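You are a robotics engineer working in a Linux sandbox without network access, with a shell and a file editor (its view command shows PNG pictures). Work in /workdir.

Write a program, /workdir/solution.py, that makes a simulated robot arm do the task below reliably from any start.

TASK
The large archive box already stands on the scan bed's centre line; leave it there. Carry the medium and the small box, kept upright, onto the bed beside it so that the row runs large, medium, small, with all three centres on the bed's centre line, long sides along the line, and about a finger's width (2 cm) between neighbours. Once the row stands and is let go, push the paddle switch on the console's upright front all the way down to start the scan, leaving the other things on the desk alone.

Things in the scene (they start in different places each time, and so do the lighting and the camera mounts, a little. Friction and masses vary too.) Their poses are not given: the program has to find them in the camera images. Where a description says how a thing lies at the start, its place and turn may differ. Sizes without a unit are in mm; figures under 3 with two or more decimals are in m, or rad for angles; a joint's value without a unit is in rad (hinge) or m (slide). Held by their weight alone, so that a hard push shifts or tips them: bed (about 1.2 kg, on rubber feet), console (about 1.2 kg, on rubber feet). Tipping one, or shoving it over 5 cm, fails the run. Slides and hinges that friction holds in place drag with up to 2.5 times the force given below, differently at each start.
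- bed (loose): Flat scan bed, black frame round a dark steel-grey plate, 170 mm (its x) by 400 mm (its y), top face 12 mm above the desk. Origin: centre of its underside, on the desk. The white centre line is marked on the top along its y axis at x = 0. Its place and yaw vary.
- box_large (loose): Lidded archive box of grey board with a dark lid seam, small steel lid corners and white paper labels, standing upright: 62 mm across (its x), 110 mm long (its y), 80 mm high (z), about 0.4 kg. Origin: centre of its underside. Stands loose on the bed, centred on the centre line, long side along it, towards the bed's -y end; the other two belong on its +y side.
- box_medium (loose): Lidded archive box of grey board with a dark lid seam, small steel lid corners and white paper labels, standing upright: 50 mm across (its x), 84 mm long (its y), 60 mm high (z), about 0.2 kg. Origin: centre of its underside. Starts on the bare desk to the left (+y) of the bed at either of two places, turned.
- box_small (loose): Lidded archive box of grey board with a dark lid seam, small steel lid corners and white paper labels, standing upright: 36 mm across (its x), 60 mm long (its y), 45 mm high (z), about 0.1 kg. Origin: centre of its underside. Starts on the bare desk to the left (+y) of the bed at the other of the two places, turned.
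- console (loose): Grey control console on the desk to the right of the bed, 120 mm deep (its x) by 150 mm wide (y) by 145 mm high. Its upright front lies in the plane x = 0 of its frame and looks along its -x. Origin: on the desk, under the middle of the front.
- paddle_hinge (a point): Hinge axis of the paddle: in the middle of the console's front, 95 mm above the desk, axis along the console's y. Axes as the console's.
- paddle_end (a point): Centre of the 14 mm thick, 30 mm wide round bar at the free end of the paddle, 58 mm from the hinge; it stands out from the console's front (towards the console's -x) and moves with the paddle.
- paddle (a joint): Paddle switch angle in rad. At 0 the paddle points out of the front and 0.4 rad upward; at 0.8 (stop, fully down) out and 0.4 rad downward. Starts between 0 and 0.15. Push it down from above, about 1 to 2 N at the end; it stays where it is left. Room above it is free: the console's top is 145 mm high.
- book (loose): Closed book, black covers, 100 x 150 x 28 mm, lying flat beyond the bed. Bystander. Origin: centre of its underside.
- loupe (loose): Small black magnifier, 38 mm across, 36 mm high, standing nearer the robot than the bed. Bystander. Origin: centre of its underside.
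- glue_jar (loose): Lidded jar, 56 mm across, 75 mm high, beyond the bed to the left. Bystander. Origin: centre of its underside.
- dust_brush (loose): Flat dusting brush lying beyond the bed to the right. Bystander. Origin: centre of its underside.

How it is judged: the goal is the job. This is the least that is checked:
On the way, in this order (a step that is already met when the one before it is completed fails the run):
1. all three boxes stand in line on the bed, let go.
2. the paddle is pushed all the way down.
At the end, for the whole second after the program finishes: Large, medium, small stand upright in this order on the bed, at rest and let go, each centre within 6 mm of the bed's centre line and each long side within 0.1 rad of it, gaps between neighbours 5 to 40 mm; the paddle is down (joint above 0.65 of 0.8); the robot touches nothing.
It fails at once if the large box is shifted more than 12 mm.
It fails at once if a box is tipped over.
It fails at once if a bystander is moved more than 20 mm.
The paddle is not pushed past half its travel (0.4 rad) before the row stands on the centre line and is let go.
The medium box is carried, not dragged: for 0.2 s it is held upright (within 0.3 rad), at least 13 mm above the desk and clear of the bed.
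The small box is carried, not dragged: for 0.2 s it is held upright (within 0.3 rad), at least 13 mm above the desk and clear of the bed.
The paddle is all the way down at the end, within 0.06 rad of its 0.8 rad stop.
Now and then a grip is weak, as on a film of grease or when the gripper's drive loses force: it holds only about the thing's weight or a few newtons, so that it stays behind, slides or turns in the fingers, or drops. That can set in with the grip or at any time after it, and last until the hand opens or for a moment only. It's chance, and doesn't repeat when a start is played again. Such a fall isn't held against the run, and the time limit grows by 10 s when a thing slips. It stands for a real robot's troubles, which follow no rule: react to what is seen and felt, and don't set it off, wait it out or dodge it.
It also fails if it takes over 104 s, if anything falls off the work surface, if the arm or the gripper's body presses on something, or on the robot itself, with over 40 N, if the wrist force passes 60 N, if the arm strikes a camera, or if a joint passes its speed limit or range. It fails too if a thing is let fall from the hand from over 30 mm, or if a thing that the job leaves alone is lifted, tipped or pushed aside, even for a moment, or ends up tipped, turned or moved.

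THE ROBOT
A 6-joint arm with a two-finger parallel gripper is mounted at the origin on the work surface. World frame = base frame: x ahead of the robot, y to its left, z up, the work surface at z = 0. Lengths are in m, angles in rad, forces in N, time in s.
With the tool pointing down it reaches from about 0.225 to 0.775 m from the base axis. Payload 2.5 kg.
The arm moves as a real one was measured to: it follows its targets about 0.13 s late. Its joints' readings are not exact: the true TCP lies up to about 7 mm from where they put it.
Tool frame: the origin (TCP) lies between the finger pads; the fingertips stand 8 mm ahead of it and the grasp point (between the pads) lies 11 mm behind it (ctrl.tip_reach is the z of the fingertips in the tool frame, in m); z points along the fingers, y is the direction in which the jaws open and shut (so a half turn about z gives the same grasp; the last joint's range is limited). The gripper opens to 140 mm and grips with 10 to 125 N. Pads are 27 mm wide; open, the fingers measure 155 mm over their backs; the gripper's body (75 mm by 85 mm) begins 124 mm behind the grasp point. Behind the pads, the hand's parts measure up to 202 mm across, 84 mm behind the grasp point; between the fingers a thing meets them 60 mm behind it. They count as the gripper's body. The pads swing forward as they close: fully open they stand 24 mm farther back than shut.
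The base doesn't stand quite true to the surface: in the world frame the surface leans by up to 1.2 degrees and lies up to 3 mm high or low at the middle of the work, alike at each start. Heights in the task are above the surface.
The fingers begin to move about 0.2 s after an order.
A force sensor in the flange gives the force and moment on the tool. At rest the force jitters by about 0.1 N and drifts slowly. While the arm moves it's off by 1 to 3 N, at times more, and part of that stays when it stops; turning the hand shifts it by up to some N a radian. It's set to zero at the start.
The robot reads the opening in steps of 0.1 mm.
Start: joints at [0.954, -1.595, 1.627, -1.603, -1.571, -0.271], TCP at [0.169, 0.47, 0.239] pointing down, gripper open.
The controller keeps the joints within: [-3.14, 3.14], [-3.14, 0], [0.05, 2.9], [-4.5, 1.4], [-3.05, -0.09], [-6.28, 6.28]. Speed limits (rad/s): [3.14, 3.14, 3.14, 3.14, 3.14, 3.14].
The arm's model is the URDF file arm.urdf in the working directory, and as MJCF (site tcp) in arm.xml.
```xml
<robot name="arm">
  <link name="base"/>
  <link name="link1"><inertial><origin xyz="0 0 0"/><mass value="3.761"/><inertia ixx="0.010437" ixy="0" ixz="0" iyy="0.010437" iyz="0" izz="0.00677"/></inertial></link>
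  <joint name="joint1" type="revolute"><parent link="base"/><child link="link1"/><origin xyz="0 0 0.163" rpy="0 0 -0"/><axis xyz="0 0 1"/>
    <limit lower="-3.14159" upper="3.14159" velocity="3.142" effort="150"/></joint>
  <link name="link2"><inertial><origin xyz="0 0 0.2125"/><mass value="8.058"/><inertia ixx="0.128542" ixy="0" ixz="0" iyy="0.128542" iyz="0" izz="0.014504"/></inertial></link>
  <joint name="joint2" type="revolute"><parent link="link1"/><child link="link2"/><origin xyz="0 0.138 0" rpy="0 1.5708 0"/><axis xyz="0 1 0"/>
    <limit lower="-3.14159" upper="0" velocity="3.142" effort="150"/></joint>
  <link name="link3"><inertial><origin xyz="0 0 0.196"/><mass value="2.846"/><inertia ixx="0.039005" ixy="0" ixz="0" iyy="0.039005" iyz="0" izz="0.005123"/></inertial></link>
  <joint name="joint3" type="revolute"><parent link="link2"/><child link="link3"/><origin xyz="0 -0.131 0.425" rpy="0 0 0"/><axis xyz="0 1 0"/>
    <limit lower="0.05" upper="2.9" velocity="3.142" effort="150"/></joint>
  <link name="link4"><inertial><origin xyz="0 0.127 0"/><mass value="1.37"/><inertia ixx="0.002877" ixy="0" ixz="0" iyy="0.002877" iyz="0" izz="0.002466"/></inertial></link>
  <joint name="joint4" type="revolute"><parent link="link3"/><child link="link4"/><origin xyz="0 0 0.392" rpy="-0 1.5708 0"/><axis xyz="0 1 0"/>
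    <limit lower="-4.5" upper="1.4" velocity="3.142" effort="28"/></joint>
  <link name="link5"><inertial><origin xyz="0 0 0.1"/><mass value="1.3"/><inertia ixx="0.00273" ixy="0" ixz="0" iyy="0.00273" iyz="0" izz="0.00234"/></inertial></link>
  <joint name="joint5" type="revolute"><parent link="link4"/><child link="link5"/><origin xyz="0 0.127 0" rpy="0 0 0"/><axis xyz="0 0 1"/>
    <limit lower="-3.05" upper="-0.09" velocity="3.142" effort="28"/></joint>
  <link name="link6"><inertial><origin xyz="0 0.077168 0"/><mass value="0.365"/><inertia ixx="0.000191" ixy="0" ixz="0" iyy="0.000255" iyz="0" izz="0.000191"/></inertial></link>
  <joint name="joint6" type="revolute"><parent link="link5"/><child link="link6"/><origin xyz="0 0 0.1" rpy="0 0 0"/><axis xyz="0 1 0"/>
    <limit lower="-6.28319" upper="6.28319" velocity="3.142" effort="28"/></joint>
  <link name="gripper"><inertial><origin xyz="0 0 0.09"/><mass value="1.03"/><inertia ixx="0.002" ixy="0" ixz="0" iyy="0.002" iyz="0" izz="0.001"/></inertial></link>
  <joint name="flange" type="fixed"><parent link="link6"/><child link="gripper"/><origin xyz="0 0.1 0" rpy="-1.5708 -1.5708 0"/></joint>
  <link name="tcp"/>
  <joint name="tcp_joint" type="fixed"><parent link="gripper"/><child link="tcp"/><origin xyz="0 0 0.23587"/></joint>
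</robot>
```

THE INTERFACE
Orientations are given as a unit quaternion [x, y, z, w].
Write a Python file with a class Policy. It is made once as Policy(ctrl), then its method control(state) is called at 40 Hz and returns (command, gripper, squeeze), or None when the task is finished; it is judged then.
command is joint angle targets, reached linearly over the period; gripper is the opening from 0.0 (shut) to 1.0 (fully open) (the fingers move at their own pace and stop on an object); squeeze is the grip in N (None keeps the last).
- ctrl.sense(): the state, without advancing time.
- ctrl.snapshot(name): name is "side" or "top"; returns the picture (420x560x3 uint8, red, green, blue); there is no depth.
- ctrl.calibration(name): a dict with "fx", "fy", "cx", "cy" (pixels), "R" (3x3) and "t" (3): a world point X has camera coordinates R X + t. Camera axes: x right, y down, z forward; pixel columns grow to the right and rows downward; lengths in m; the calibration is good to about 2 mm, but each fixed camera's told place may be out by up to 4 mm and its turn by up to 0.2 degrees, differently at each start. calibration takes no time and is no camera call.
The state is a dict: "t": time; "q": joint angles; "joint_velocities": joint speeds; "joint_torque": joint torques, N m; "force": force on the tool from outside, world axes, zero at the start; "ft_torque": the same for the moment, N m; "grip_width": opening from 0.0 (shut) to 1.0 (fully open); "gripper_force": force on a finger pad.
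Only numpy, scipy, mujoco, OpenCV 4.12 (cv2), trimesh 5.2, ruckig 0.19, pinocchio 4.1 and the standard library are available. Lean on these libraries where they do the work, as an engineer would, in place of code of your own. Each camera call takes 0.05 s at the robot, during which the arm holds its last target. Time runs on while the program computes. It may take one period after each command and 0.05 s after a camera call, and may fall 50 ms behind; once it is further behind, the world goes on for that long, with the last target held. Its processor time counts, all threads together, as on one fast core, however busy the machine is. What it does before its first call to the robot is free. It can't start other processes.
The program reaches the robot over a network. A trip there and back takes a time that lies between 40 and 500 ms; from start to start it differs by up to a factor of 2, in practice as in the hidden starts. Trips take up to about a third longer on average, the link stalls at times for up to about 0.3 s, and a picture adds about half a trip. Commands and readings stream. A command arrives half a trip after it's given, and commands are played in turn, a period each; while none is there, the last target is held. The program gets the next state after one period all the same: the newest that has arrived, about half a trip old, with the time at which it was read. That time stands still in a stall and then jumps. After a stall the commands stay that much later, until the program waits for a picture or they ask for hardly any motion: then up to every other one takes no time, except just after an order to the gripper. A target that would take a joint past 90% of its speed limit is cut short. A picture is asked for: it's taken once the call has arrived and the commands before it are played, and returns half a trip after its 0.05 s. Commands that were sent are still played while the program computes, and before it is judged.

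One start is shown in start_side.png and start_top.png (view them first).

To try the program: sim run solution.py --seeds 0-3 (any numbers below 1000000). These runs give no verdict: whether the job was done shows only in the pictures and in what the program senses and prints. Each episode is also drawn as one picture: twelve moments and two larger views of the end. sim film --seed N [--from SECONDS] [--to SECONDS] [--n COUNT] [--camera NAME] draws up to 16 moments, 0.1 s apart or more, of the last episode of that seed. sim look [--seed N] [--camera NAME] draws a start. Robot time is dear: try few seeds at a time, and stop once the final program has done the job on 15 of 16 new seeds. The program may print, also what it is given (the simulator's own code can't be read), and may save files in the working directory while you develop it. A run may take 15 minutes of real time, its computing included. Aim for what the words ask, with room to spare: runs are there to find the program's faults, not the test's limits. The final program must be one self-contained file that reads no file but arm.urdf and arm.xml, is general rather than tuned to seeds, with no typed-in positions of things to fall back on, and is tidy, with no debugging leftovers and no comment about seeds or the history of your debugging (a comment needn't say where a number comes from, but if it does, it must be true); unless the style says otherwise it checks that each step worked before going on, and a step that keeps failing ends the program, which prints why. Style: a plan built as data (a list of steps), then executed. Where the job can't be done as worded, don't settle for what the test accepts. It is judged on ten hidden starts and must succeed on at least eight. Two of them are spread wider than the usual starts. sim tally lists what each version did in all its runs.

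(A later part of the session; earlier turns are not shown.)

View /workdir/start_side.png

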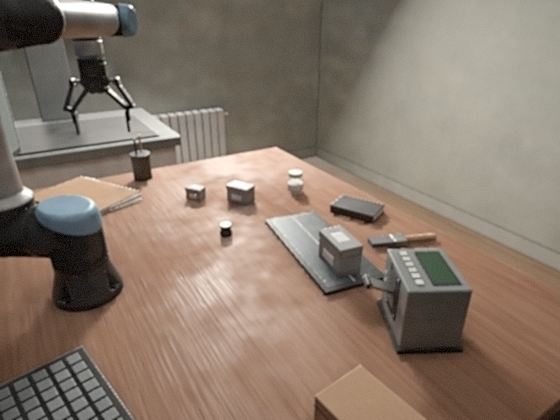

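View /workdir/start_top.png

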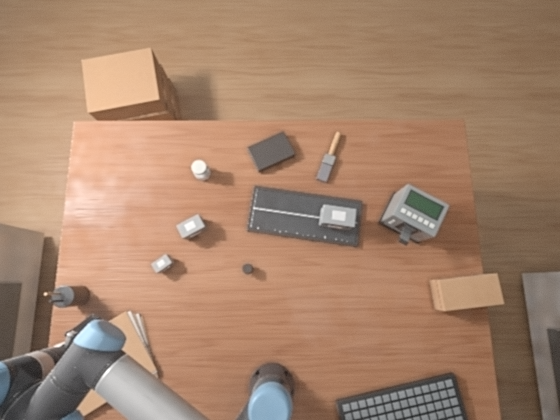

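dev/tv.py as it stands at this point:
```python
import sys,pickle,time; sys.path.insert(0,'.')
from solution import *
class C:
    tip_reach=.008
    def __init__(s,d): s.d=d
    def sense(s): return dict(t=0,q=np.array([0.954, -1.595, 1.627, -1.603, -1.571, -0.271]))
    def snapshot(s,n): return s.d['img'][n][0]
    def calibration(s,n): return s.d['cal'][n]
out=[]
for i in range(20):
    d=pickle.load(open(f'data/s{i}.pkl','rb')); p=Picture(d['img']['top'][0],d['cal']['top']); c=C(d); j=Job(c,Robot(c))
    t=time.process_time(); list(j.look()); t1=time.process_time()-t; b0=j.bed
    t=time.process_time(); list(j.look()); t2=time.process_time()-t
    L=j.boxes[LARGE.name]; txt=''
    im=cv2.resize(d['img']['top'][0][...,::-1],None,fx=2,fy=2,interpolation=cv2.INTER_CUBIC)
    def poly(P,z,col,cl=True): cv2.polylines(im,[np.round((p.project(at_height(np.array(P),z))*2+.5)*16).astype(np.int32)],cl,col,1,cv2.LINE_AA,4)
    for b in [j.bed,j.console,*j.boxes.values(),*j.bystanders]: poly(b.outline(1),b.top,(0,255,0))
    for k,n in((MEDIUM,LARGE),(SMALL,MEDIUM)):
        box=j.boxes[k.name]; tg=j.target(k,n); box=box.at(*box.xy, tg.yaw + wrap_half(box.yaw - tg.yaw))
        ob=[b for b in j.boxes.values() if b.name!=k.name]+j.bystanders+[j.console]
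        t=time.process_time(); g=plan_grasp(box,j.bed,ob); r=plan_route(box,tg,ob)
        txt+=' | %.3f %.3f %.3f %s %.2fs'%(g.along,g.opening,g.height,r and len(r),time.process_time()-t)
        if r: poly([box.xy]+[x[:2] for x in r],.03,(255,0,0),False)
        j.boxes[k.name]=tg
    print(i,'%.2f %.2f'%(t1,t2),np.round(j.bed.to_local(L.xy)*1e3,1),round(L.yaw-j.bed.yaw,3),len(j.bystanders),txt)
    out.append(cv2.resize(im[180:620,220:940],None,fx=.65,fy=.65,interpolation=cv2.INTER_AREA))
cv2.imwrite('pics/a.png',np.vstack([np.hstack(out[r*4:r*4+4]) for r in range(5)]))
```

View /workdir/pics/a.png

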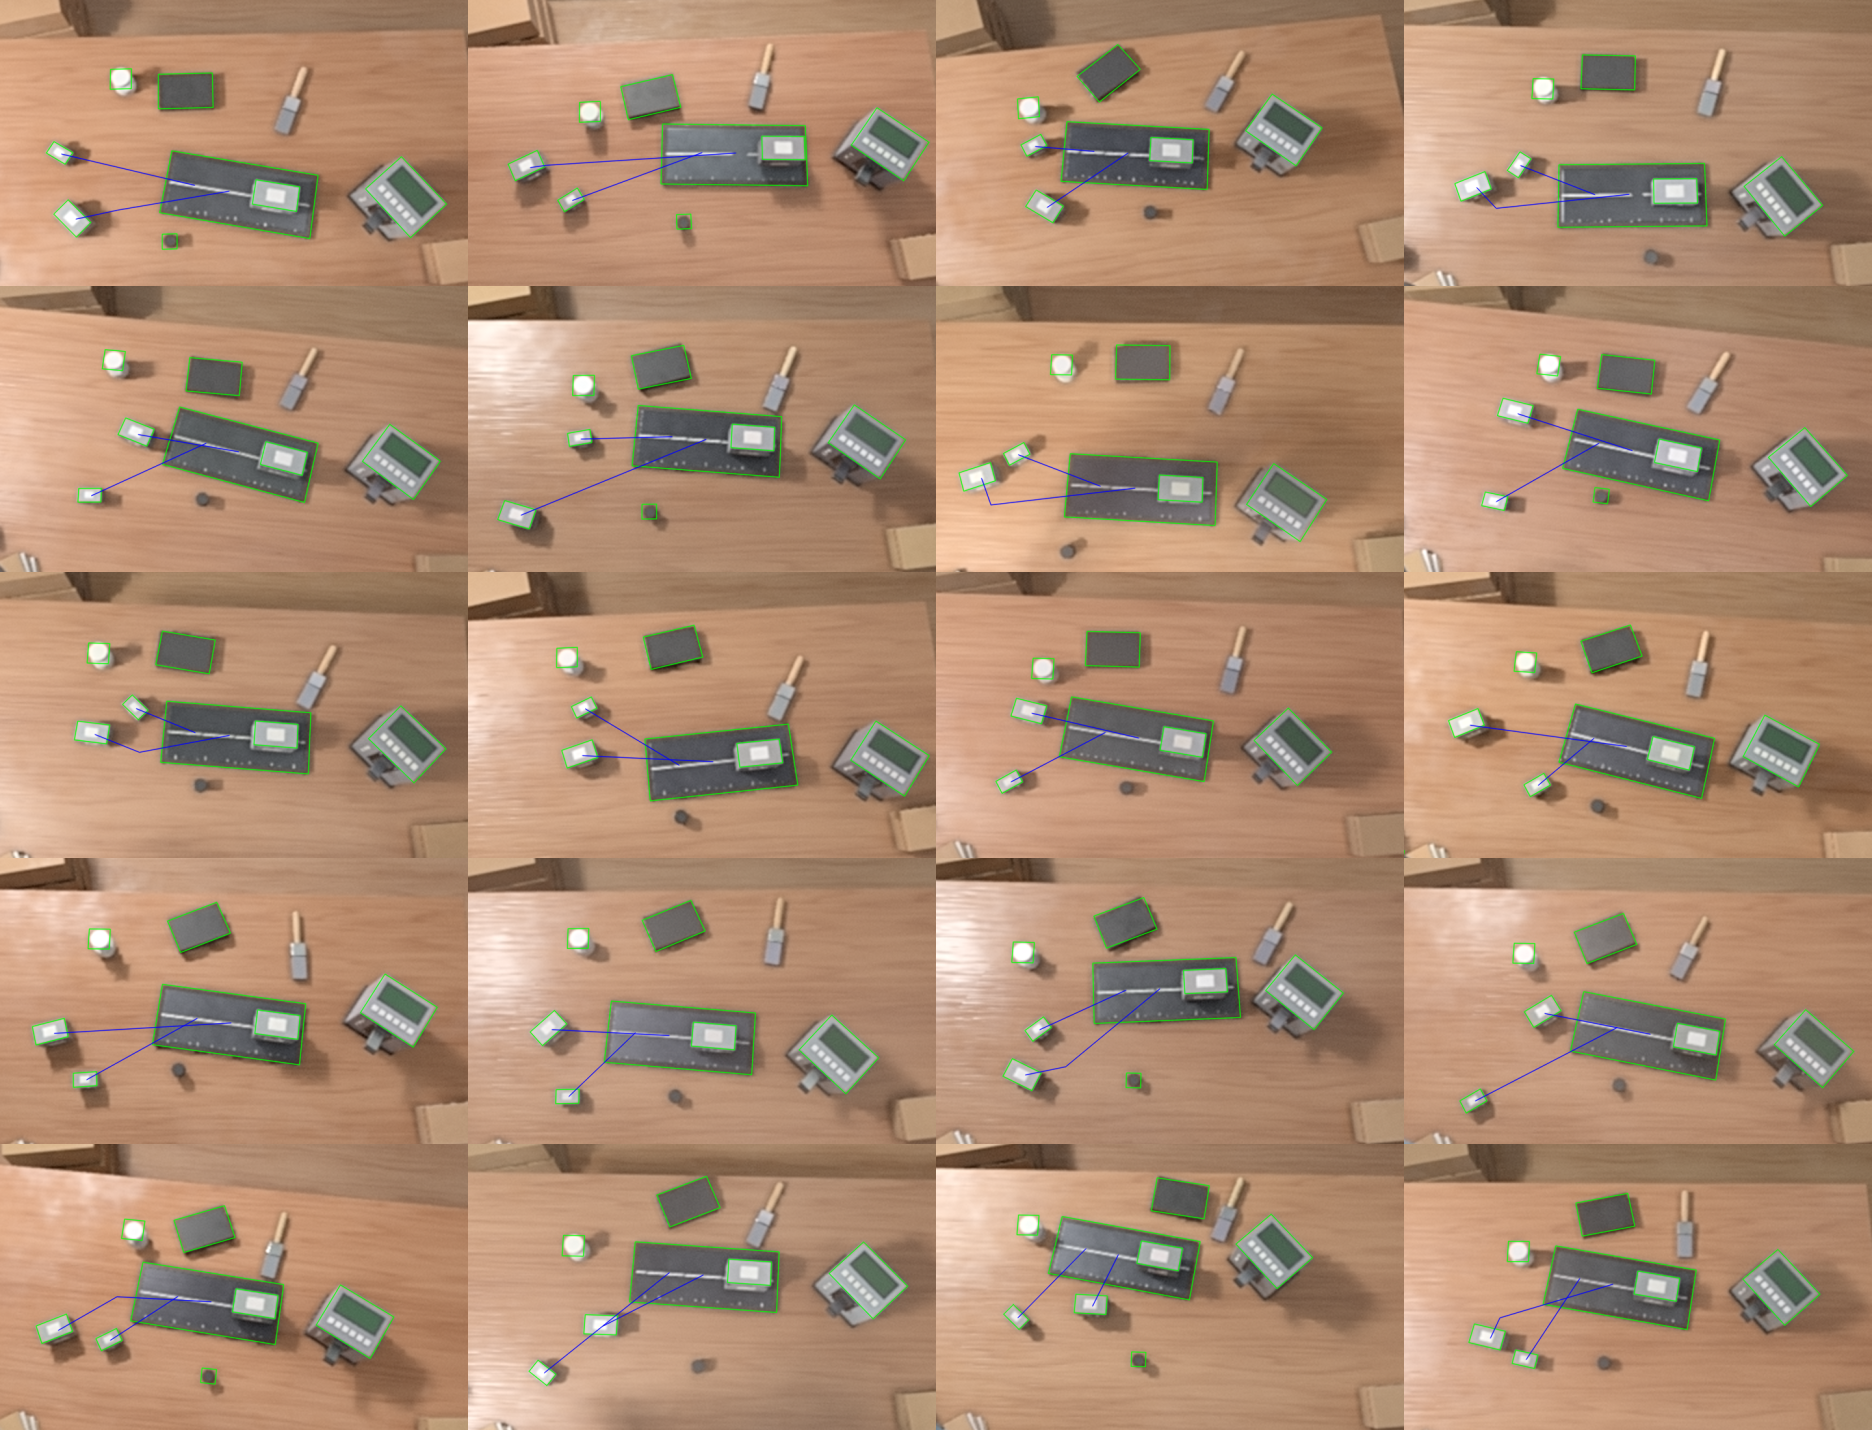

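```bash
cd /workdir; cat > dev/t2.py <<'E'
exec(open('dev/tv.py').read().split('out=[]')[0])
for i in range(20):
    d=pickle.load(open(f'data/s{i}.pkl','rb')); c=C(d); j=Job(c,Robot(c)); list(j.look()); print(i,[(b.name,b.xy.round(2).tolist()) for b in j.bystanders])
E
OMP_NUM_THREADS=1 python dev/t2.py
cat > dev/tail.py <<'E'

import pickle as _pk
_Base=Policy
class _Ctrl:
    def __init__(s,c): s.c=c; s.tip_reach=c.tip_reach; s.pics=[]
    def sense(s): return s.c.sense()
    def calibration(s,n): return s.c.calibration(n)
    def snapshot(s,n):
        im=s.c.snapshot(n); s.pics.append((n,s.c.sense()['t'],im)); return im
class Policy(_Base):
    def __init__(s,ctrl):
        s.w=_Ctrl(ctrl); super().__init__(s.w); s.log=[]; s.n=0
        s.cal={n:ctrl.calibration(n) for n in('top','side')}; s.key=int(s.cal['top']['t'][0]*1e6%1e6); print('key',s.key)
    def control(s,st):
        r=super().control(st); R=s.robot
        s.log.append(np.r_[st['t'],R.pose(R.q),R.pose(st['q']),st['force'],st['grip_width']*140,st['gripper_force'],R.opening*1e3])
        s.n+=1
        if r is None: s.w.snapshot('side')
        if r is None or s.n%200==0: _pk.dump(dict(log=np.array(s.log),pics=s.w.pics if r is None else [],cal=s.cal,offset=R.offset),open('data/run_%d.pk'%s.key,'wb'))
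        return r
E
```

```text
0 [('book', [0.77, 0.06]), ('loupe', [0.36, 0.1]), ('glue jar', [0.79, 0.23])]
1 [('book', [0.76, 0.08]), ('loupe', [0.41, 0.0]), ('glue jar', [0.71, 0.24])]
2 [('book', [0.84, 0.08]), ('loupe', [0.21, 0.55]), ('glue jar', [0.75, 0.3])]
3 [('book', [0.8, 0.05]), ('loupe', [0.16, 0.51]), ('glue jar', [0.74, 0.22])]
4 [('book', [0.78, 0.02]), ('loupe', [0.21, 0.57]), ('glue jar', [0.78, 0.3])]
5 [('book', [0.79, 0.04]), ('loupe', [0.39, 0.08]), ('glue jar', [0.72, 0.25])]
6 [('book', [0.82, 0.01]), ('loupe', [0.16, 0.54]), ('glue jar', [0.79, 0.22])]
7 [('book', [0.78, 0.01]), ('loupe', [0.43, 0.04]), ('glue jar', [0.76, 0.22])]
8 [('book', [0.8, 0.06]), ('loupe', [0.16, 0.66]), ('glue jar', [0.77, 0.29])]
9 [('book', [0.83, 0.01]), ('loupe', [0.18, 0.51]), ('glue jar', [0.8, 0.3])]
10 [('book', [0.78, 0.09]), ('loupe', [0.16, 0.52]), ('glue jar', [0.71, 0.27])]
11 [('book', [0.81, 0.04]), ('loupe', [0.2, 0.56]), ('glue jar', [0.74, 0.27])]
12 [('book', [0.83, 0.03]), ('loupe', [0.2, 0.63]), ('glue jar', [0.78, 0.3])]
13 [('book', [0.83, 0.02]), ('loupe', [0.22, 0.6]), ('glue jar', [0.78, 0.28])]
14 [('book', [0.82, 0.06]), ('loupe', [0.38, 0.03]), ('glue jar', [0.71, 0.33])]
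15 [('book', [0.79, 0.05]), ('loupe', [0.21, 0.63]), ('glue jar', [0.72, 0.27])]
16 [('book', [0.8, 0.06]), ('loupe', [0.39, 0.0]), ('glue jar', [0.76, 0.24])]
17 [('book', [0.85, 0.0]), ('loupe', [0.16, 0.66]), ('glue jar', [0.7, 0.3])]
18 [('book', [0.86, -0.07]), ('loupe', [0.4, 0.04]), ('glue jar', [0.75, 0.34])]
19 [('book', [0.84, 0.02]), ('loupe', [0.16, 0.52]), ('glue jar', [0.72, 0.25])]
```

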